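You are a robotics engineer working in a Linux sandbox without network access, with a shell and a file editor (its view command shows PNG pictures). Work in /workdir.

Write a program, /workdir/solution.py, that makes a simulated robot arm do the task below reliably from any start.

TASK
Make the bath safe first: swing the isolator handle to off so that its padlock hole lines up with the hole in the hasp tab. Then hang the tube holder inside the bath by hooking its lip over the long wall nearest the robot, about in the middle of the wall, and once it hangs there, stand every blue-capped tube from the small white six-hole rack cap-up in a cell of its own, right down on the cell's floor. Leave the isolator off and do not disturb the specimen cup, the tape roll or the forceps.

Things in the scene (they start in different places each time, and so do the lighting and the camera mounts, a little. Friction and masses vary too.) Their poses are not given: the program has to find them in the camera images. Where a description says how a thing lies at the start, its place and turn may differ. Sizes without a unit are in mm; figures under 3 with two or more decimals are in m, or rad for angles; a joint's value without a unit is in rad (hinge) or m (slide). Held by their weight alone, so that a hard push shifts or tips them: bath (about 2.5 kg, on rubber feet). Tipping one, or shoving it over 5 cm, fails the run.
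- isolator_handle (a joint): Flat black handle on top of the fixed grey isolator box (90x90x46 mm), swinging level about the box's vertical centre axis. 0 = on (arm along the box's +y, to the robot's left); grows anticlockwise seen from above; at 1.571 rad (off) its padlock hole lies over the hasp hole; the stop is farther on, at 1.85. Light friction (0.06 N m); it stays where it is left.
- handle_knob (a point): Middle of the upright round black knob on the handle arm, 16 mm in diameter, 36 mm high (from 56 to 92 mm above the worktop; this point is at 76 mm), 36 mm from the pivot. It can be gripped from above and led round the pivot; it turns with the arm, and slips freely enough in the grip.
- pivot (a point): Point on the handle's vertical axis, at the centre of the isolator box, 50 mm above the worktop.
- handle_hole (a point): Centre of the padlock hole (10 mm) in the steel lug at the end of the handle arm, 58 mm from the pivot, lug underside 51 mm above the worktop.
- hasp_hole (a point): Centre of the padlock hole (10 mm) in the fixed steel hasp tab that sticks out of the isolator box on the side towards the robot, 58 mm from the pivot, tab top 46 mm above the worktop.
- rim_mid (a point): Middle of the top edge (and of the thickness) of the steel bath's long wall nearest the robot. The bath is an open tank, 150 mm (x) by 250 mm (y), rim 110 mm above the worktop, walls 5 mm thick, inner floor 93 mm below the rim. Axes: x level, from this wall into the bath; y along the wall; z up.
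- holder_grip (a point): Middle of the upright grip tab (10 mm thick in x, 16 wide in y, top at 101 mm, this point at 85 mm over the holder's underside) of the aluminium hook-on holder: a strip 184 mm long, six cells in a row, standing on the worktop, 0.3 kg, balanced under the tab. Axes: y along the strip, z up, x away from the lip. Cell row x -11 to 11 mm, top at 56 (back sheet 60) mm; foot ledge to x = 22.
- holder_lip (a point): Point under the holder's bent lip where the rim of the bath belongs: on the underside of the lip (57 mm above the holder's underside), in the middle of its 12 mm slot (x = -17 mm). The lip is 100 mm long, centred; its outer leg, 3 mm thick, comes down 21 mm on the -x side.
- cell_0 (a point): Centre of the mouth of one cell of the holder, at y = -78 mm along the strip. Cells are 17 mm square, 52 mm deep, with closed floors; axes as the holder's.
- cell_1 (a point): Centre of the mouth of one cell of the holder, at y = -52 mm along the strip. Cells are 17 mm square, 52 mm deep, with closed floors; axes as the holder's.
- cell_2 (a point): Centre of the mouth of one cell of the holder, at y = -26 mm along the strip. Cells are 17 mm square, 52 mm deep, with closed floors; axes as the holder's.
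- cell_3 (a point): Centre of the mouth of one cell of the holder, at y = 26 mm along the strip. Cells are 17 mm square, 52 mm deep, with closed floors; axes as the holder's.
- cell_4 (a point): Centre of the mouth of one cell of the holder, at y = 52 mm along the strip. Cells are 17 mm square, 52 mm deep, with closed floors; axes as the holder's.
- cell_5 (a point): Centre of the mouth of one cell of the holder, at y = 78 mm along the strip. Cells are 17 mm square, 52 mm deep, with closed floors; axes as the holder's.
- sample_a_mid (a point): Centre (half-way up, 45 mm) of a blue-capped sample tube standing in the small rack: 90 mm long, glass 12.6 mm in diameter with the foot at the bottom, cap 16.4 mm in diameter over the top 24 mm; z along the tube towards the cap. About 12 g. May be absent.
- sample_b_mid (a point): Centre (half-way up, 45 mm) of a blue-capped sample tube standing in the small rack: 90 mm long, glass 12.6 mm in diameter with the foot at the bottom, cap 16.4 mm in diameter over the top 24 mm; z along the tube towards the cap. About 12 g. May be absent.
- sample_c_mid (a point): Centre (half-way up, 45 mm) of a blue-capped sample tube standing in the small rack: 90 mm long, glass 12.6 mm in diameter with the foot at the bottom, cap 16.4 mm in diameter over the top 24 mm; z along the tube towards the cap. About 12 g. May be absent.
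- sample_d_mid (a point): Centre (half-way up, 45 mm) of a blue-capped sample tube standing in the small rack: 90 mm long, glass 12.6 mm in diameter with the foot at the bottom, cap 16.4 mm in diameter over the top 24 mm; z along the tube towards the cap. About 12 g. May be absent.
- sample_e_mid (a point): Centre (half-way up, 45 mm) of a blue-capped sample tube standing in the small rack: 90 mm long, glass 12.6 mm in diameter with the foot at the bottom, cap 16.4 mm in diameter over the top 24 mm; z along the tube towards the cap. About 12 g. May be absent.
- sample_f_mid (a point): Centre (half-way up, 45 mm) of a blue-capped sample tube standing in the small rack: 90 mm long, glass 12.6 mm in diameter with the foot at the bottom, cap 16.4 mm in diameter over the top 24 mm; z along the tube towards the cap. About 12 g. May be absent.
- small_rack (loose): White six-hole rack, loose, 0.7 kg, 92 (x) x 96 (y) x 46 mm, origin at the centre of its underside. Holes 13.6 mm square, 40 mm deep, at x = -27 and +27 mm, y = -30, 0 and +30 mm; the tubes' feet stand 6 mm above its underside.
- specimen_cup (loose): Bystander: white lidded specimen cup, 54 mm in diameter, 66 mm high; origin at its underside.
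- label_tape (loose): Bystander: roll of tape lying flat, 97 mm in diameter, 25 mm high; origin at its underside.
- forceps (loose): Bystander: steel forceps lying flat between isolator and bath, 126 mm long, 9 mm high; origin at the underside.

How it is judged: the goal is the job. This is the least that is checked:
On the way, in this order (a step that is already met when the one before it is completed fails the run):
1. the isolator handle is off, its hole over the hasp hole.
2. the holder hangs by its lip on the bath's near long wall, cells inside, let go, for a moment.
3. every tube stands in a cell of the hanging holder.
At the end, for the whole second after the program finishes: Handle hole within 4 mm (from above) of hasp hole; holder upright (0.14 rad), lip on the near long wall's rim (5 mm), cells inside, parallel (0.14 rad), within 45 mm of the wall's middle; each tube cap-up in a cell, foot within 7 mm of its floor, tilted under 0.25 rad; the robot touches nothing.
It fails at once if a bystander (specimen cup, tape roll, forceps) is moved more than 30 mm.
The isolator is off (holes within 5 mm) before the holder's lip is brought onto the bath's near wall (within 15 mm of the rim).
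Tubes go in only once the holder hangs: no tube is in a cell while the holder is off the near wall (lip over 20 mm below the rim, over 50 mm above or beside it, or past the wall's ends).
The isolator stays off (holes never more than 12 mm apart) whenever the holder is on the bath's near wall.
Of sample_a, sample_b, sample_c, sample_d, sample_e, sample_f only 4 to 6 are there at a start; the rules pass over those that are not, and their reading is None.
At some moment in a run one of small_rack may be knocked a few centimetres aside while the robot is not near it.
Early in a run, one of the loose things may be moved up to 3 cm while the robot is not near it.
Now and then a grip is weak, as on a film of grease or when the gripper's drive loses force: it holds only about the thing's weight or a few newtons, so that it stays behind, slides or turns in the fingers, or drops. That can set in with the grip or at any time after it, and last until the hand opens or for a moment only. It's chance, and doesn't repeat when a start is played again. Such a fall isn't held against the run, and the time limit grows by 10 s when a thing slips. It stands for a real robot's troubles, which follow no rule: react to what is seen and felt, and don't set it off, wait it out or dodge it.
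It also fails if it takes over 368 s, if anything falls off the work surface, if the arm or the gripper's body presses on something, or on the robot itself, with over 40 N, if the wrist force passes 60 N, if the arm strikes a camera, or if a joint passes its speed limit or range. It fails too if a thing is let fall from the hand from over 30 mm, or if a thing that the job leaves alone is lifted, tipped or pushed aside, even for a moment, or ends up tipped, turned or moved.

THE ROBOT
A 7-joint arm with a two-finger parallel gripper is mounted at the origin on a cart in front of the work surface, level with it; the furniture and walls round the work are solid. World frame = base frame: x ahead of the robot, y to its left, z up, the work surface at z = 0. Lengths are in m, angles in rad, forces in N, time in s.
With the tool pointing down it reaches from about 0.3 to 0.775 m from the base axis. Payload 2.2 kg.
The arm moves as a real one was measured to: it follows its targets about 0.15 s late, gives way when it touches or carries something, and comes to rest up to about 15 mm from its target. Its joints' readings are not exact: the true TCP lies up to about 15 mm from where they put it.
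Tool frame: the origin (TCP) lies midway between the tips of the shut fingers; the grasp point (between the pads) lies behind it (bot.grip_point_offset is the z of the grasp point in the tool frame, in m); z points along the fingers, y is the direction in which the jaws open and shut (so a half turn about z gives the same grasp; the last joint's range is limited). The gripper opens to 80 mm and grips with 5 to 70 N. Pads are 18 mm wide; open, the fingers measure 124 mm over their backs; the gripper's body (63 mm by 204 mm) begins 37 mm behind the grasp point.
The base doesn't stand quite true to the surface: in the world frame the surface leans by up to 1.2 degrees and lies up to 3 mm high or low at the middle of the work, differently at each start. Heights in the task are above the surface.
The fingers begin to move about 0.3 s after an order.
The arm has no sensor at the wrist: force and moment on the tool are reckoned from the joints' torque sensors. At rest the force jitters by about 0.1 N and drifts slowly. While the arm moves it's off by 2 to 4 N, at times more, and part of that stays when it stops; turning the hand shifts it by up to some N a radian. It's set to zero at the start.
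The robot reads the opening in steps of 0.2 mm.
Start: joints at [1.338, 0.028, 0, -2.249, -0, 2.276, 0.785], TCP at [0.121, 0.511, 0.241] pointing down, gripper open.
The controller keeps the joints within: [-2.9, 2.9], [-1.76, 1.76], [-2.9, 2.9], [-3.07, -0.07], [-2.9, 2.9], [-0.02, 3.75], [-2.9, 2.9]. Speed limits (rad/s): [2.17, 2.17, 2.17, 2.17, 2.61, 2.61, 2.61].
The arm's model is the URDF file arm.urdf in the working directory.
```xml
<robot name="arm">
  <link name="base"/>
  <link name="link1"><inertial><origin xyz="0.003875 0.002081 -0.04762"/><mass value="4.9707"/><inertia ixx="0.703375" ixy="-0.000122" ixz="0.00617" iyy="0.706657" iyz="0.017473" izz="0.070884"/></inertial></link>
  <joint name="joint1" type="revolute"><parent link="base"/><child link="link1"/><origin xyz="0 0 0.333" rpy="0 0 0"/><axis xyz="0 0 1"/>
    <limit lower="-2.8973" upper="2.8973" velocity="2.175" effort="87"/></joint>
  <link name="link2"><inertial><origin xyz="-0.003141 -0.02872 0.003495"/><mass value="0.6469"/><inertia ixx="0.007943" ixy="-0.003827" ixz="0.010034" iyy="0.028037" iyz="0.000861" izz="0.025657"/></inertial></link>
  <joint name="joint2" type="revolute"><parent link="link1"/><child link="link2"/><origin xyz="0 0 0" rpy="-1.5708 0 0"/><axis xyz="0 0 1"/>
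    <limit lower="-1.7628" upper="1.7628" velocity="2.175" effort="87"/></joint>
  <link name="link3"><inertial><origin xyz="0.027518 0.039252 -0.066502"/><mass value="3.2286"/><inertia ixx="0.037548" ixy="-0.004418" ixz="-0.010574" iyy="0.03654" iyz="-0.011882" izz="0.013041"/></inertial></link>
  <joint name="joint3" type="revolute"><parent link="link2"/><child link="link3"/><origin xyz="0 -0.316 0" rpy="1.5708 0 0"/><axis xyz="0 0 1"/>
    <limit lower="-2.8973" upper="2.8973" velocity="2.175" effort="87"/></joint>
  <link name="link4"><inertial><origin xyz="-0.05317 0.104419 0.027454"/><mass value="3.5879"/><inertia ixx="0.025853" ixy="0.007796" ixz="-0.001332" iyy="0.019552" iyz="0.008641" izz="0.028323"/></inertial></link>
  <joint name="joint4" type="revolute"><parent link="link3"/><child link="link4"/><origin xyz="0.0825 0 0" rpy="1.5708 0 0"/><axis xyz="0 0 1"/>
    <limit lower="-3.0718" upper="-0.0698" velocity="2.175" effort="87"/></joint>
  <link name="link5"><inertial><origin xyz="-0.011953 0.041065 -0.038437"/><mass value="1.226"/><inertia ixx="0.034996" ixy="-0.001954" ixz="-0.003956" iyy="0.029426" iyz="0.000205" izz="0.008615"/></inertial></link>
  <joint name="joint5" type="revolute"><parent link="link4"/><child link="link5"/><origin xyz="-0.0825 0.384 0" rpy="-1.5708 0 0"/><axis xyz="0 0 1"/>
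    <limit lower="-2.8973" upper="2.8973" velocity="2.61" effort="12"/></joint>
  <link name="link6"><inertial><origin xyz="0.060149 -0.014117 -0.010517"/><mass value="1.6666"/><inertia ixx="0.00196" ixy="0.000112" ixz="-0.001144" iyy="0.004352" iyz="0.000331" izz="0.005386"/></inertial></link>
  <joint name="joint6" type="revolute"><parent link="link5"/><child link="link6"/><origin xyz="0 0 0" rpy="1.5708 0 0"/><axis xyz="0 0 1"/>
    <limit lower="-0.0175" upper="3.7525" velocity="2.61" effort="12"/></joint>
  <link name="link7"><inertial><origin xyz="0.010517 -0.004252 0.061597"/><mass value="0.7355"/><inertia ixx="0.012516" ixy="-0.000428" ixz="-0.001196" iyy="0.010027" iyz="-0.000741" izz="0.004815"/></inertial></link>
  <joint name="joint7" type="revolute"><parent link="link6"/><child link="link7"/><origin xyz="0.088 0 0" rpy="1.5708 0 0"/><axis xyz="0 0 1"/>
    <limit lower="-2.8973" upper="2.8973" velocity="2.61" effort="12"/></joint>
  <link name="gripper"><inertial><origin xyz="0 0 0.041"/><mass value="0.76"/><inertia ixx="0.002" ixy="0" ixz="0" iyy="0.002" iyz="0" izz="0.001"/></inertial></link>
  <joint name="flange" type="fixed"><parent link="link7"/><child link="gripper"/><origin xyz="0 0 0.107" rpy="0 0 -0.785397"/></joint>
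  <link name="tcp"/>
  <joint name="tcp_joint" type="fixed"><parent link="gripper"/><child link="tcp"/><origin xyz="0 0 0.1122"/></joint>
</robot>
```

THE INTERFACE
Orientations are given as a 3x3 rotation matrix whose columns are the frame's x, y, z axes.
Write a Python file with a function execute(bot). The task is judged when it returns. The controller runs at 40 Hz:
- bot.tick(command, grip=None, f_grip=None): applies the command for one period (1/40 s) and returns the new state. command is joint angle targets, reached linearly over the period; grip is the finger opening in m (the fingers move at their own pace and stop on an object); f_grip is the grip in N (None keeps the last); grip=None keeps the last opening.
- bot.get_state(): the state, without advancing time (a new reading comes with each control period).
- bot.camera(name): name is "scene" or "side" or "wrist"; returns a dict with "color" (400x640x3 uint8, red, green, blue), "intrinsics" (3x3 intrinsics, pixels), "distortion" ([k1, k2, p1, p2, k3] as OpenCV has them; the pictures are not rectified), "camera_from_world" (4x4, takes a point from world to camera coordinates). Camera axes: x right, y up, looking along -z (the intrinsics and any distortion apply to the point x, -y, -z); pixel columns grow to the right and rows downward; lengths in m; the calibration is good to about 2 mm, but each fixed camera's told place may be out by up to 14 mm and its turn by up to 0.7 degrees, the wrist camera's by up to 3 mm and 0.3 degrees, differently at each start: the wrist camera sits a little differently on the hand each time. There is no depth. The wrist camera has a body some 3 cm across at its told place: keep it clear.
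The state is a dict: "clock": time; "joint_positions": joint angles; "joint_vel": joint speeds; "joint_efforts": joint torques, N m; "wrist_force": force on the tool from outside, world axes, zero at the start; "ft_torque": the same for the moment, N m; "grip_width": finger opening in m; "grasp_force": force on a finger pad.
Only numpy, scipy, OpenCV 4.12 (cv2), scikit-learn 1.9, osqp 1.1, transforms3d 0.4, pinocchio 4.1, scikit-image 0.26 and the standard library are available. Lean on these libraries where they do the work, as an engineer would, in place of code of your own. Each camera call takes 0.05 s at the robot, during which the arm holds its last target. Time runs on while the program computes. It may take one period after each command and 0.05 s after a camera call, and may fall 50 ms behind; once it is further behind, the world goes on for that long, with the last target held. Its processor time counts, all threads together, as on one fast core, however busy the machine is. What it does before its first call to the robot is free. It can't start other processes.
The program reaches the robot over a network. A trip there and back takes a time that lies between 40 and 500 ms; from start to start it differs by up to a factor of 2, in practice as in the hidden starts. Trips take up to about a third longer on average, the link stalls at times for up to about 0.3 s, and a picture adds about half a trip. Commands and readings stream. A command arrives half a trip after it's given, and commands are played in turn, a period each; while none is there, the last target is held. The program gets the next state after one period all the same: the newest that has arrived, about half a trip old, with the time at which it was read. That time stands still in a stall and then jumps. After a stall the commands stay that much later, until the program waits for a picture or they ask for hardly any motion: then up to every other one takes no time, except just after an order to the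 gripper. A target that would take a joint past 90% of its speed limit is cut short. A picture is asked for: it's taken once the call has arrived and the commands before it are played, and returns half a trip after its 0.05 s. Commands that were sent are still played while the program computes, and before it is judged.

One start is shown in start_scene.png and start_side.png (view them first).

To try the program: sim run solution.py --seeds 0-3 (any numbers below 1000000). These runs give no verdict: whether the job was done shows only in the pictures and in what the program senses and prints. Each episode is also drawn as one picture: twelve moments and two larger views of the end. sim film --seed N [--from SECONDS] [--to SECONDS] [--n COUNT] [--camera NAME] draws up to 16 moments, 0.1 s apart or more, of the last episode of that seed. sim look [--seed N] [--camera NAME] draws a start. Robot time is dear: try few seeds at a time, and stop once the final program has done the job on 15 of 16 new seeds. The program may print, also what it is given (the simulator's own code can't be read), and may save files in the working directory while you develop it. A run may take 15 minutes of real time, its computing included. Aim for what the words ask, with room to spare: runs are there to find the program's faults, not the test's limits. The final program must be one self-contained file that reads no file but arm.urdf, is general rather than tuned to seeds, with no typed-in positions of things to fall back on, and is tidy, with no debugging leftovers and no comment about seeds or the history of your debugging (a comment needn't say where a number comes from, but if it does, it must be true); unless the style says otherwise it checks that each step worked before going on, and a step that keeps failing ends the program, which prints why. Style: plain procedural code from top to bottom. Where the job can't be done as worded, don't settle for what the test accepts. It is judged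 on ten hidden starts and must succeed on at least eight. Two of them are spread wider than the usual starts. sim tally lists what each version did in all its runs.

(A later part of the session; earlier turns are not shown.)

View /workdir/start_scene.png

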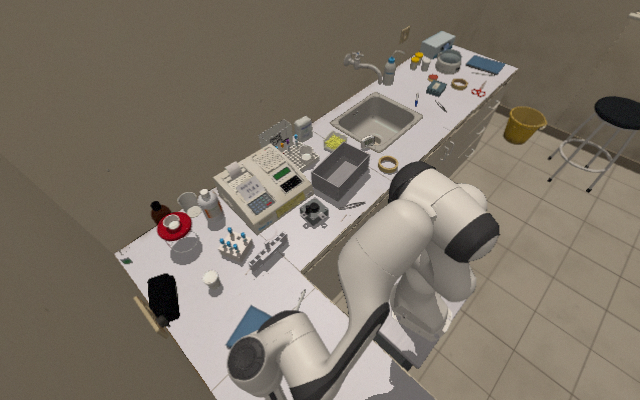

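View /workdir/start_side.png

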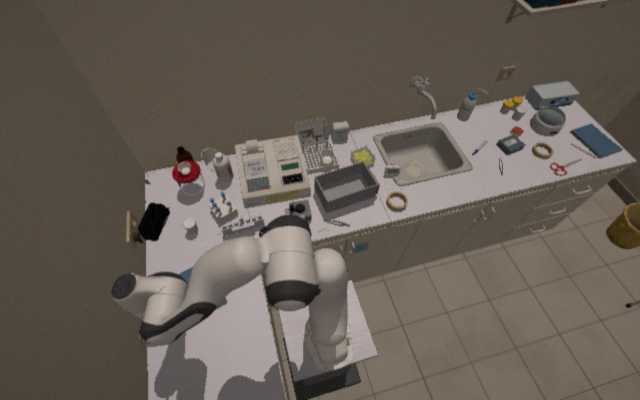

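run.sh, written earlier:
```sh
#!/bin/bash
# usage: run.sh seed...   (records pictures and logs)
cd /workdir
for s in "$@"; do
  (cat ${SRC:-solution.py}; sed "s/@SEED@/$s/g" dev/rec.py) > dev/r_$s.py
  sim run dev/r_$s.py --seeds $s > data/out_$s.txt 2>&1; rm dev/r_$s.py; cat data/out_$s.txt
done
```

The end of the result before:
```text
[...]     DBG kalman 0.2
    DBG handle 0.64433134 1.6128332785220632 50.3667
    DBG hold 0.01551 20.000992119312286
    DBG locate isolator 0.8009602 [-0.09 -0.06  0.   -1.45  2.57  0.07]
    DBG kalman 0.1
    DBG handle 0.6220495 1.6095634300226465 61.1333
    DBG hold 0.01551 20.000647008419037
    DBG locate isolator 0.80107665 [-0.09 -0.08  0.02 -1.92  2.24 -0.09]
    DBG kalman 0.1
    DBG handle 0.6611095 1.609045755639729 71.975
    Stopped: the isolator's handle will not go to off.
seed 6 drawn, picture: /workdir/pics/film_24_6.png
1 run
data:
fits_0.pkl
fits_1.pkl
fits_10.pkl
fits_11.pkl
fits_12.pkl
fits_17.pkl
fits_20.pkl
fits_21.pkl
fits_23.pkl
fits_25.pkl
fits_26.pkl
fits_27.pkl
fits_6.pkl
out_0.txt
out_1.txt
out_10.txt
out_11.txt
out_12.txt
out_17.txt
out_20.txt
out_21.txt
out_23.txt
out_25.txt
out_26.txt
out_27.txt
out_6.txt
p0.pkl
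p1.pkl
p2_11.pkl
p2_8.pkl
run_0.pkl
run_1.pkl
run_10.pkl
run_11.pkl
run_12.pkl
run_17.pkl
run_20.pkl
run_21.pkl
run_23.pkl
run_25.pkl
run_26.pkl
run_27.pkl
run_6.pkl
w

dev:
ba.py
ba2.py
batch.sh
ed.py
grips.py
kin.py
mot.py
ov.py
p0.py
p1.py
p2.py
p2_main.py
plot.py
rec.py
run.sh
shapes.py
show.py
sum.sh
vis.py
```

```bash
cd /workdir && cat dev/ov.py dev/rec.py dev/run.sh dev/plot.py; grep -e handle -e kalman -e pads -e locate -e survey data/out_10.txt data/out_26.txt
```

```text
import sys,pickle; sys.path.insert(0,'/workdir');sys.path.insert(0,'/workdir/dev')
import solution as S, numpy as np, cv2
from solution import *
from vis import sheet
np.set_printoptions(precision=2,suppress=True,linewidth=170)
def load(seed):
    log,pics=pickle.load(open(f'/workdir/data/run_{seed}.pkl','rb'));return log,pics,pickle.load(open(f'/workdir/data/fits_{seed}.pkl','rb'))
def rstate(p):
    class B:
        def camera(s,n):return p
        def tick(s,*a,**k):return dict(p['s'],joint_positions=p['q'],grip_width=p['opening'])
    return SimpleNamespace(bot=B(),target=p['q'],belief=p['belief'],mount=p['mount'],places=dict(p['places']),hung=p['hung'],lag=.3,doubt=np.eye(22)*1e-10,q=p['q'],load=0,state=p['s'],held=None)
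def view_of(p): return look(rstate(p))
def overlay(v,items,f=3,pad=20,txt='',crop=None):
    P=[]
    for shape,T,others,blue in items:
        e=visible_edges(v,v.valid if blue in('tint','all') else v.clear,shape,T,others)
        if len(e[0]):P.append(edge_offsets(v,v.tint if blue=='tint' else v.image,T,e,2))
    px,nr,off,st=[np.concatenate(x) for x in zip(*P)]
    lo=np.maximum(px.min(0).astype(int)-pad,0);hi=px.max(0).astype(int)+pad
    if crop is not None: lo,hi=np.array(crop[:2]),np.array(crop[2:])
    im=v.image[lo[1]:hi[1],lo[0]:hi[0],::-1];im=cv2.resize((255*(im/np.percentile(im,99)).clip(0,1)**.8).astype(np.uint8),None,fx=f,fy=f,interpolation=cv2.INTER_CUBIC)
    for p,o,s in zip(px,off,st):
        cv2.circle(im,tuple(np.rint(((p-lo+.5)*f-.5)*8).astype(int)),10,(0,255,0) if s>.4 and abs(o)<.8 else (0,0,255),-1,cv2.LINE_AA,3)
    cv2.putText(im,txt,(3,14),0,.5,(0,255,255));return im
if __name__=='__main__':
    log,pics,fits=load(sys.argv[1]);ims=[]
    for n in eval(sys.argv[2]):
        fs=[f for f in fits if f['n']==n and f['shape']==sys.argv[3]]
        if not fs:continue
        f=max(fs,key=lambda f:f['score']) if sys.argv[3] in('HOLDER','HANDLE') else fs[-1];v=view_of(pics[n]);v.camera,v.tool=f['camera'],f['tool']
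        ims.append(overlay(v,[(getattr(S,f['shape']),f['pose'],[(getattr(S,s),T) for s,T in f['others']],f['k'].get('channel'))],txt='%d %.2f'%(n,f['score']),f=int(sys.argv[4]) if len(sys.argv)>4 else 3))
    sheet(ims,'/tmp/a.png')

import pickle as _pickle, traceback as _tb, sys as _sys
_DROPS=@DROPS@
_inner=execute;_look=look;_fit=fit;_FITS=[];_PICS=[]
def look(r):
    v=_look(r);v.n=len(_PICS)-1;_PICS[-1].update(belief=r.belief.copy(),mount=r.mount,q=v.q,opening=v.opening,places=dict(r.places),rack=getattr(r,"rack",None),hung=getattr(r,'hung',None));return v
def fit(view,shape,guess,spread,others=(),reach=8,channel='clear',about=(0,0,0)):
    k=dict(reach=reach,channel=channel,about=about)
    f=_fit(view,shape,guess,spread,others,**k);nm=lambda s:[n for n,x in globals().items() if x is s]+['?'];nm0=nm;nm=lambda s:nm0(s)[0]
    _FITS.append(dict(n=view.n,shape=nm(shape),guess=guess,spread=spread,others=[(nm(s),T) for s,T in others],k=k,pose=f.pose,score=f.score,camera=view.camera,tool=view.tool));return f
class _Rec:
    def __init__(s,bot): s.b=bot;s.log=[];s.n=0;s.cnt={};s.grip_point_offset=bot.grip_point_offset
    def get_state(s): return s.b.get_state()
    def tick(s,c,**k):
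        if k.get('grip')==0: f=k['f_grip'];s.cnt[f]=s.cnt.get(f,0)+1;s.n={20:'k',60:'h',25:'t'}.get(f,'x')+str(s.cnt[f]);s.t=len(s.log)
        if s.n in _DROPS and not k:
            d=len(s.log)-s.t-int(_DROPS[s.n]*40)
            if d==0:k=dict(grip=s.log[-1][1]['grip_width']+.006)
            if d==10:k=dict(grip=1e-5)
        st=s.b.tick(c,**k);s.log.append((np.array(c),st,k));return st
    def camera(s,n):
        c=s.b.camera(n);d=dict(c);d['n']=n;d['tag']='';d['s']=s.b.get_state();d['i']=len(s.log)
        f=_sys._getframe(2);st=[]
        while f and len(st)<5: st.append(f.f_code.co_name);f=f.f_back
        d['stack']=st;_PICS.append(d);return c
def execute(bot):
    r=_Rec(bot)
    try:_inner(r)
    except Exception: print(_tb.format_exc())
    finally:
        _pickle.dump((r.log,_PICS),open('data/run_@SEED@.pkl','wb'));_pickle.dump(_FITS,open('data/fits_@SEED@.pkl','wb'))
#!/bin/bash
# usage: run.sh seed...   (records pictures and logs)
cd /workdir
for s in "$@"; do
  (cat ${SRC:-solution.py}; sed -e "s/@SEED@/$s/g" -e "s/@DROPS@/{$DROPS}/" dev/rec.py) > dev/r_$s.py
  sim run dev/r_$s.py --seeds $s > data/out_$s.txt 2>&1; rm dev/r_$s.py; cat data/out_$s.txt
done
import numpy as np, cv2
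COL=[(200,60,0),(0,0,220),(0,150,0),(0,140,255),(160,0,160),(120,120,0),(0,0,0)]
def plot(panels,fn,W=1500,H=200):
    out=[]
    for name,series in panels:
        im=np.full((H,W,3),255,np.uint8)
        x0=min(np.min(s[0]) for s in series);x1=max(np.max(s[0]) for s in series)
        y0=min(np.min(s[1]) for s in series);y1=max(np.max(s[1]) for s in series)+1e-9
        X=lambda x:(60+(np.asarray(x)-x0)/(x1-x0)*(W-70));Y=lambda y:(H-18-(np.asarray(y)-y0)/(y1-y0)*(H-30))
        for t in np.linspace(x0,x1,11):
            cv2.line(im,(int(X(t)),0),(int(X(t)),H),(230,230,230));cv2.putText(im,'%.4g'%t,(int(X(t))-15,H-3),0,.35,(0,0,0))
        for t in np.linspace(y0,y1,5):
            cv2.line(im,(60,int(Y(t))),(W,int(Y(t))),(230,230,230));cv2.putText(im,'%.4g'%t,(2,int(Y(t))+4),0,.35,(0,0,0))
        if y0<0<y1: cv2.line(im,(60,int(Y(0))),(W,int(Y(0))),(150,150,150))
        for s,c in zip(series,COL):
            P=np.c_[X(s[0]),Y(s[1])].astype(np.int32)
            if len(s)>2:
                for p in P: cv2.circle(im,tuple(map(int,p)),1,c,-1)
            else: cv2.polylines(im,[P],False,c,1,cv2.LINE_AA)
        cv2.putText(im,name,(70,14),0,.5,(0,0,0));out.append(im)
    cv2.imwrite(fn,np.vstack(out))
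data/out_10.txt:    DBG pads 0.5942355 [ 0.97 -0.09 -3.07  2.22 -0.84 -2.53]
data/out_10.txt:    DBG kalman 3.2
data/out_10.txt:    DBG survey isolator 0.62 0.89 [0.46 0.09 0.  ]
data/out_10.txt:    DBG kalman 0.1
data/out_10.txt:    DBG survey bath 0.85 0.93 [ 0.58 -0.28 -0.  ]
data/out_10.txt:    DBG kalman 4.4
data/out_10.txt:    DBG survey holder 0.45 0.74 [0.49 0.31 0.01]
data/out_10.txt:    DBG kalman 1.3
data/out_10.txt:    DBG locate isolator 0.92388916 [ -5.42   0.71   0.51  -2.27   4.3  -10.44]
data/out_10.txt:    DBG kalman 7.1
data/out_10.txt:    DBG handle 0.14777897 1.5850758420832103 12.2083
data/out_10.txt:    DBG locate isolator 0.8630788 [-0.69  2.95 -0.65 -2.08 -1.89 -1.45]
data/out_10.txt:    DBG kalman 23.1
data/out_10.txt:    DBG handle 0.8038984 0.14827243879434346 14.9333
data/out_10.txt:    DBG locate isolator 0.7984939 [ 0.64 -1.12  0.51  2.21  7.67  0.71]
data/out_10.txt:    DBG kalman 2.9
data/out_10.txt:    DBG handle 0.68142146 1.6341293480062522 29.2333
data/out_10.txt:    DBG locate isolator 0.78163517 [-0.2   0.04  0.08  1.24  5.61 -0.15]
data/out_10.txt:    DBG kalman 1.4
data/out_10.txt:    DBG handle 0.66076815 1.660378371426391 41.4083
data/out_10.txt:    DBG locate isolator 0.79638994 [-0.19  0.05  0.06  1.52  4.98  0.19]
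data/out_10.txt:    DBG kalman 0.9
data/out_10.txt:    DBG handle 0.6924046 1.656878496032193 52.375
data/out_10.txt:    DBG locate isolator 0.7888617 [-0.18  0.05  0.07  1.6   4.56  0.05]
data/out_10.txt:    DBG kalman 0.7
data/out_10.txt:    DBG handle 0.6950995 1.6567626544760754 63.35
data/out_10.txt:    DBG locate isolator 0.78433144 [-0.15  0.05  0.04  1.47  3.66  0.04]
data/out_10.txt:    DBG kalman 0.5
data/out_10.txt:    DBG handle 0.64218134 1.6563869052890654 74.2667
data/out_10.txt:    Stopped: the isolator's handle will not go to off.
data/out_26.txt:    DBG pads 0.9339762 [-2.5  -0.21 -1.31  0.96 -1.32  3.73]
data/out_26.txt:    DBG kalman 2.4
data/out_26.txt:    DBG survey isolator 0.58 0.86 [ 0.46  0.11 -0.  ]
data/out_26.txt:    DBG kalman 0.6
data/out_26.txt:    DBG survey bath 0.83 0.93 [ 0.53 -0.31  0.01]
data/out_26.txt:    DBG kalman 1.2
data/out_26.txt:    DBG survey holder 0.5 0.66 [0.47 0.32 0.  ]
data/out_26.txt:    DBG kalman 0.6
data/out_26.txt:    DBG locate isolator 0.94131774 [-3.11  1.79  0.16 -2.81  1.41 -5.53]
data/out_26.txt:    DBG kalman 0.6
data/out_26.txt:    DBG handle 0.9952008 0.18757411590026146 12.6583
data/out_26.txt:    DBG locate isolator 0.8214344 [-0.16  0.03  0.05 -1.05  4.88  0.01]
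data/out_26.txt:    DBG kalman 0.3
data/out_26.txt:    DBG handle 0.69335663 1.6087957145637484 26.5917
data/out_26.txt:    DBG locate isolator 0.8185294 [-0.13 -0.03  0.03 -0.47  2.67  0.11]
data/out_26.txt:    DBG kalman 0.1
data/out_26.txt:    DBG handle 0.6902473 1.619852577758492 38.15
data/out_26.txt:    DBG locate isolator 0.8166124 [-0.11 -0.06  0.03 -1.24  3.34 -0.05]
data/out_26.txt:    DBG kalman 0.2
data/out_26.txt:    DBG handle 0.69230604 1.6193286078736286 49.0167
data/out_26.txt:    DBG locate isolator 0.81024694 [-0.12 -0.03 -0.   -0.66  3.1   0.  ]
data/out_26.txt:    DBG kalman 0.2
data/out_26.txt:    DBG handle 0.7052927 1.6183310433600917 60.0083
data/out_26.txt:    DBG locate isolator 0.80479836 [-0.1  -0.06  0.03 -1.34  2.24 -0.1 ]
data/out_26.txt:    DBG kalman 0.1
data/out_26.txt:    DBG handle 0.73592883 1.618091359277662 70.9083
data/out_26.txt:    Stopped: the isolator's handle will not go to off.
```

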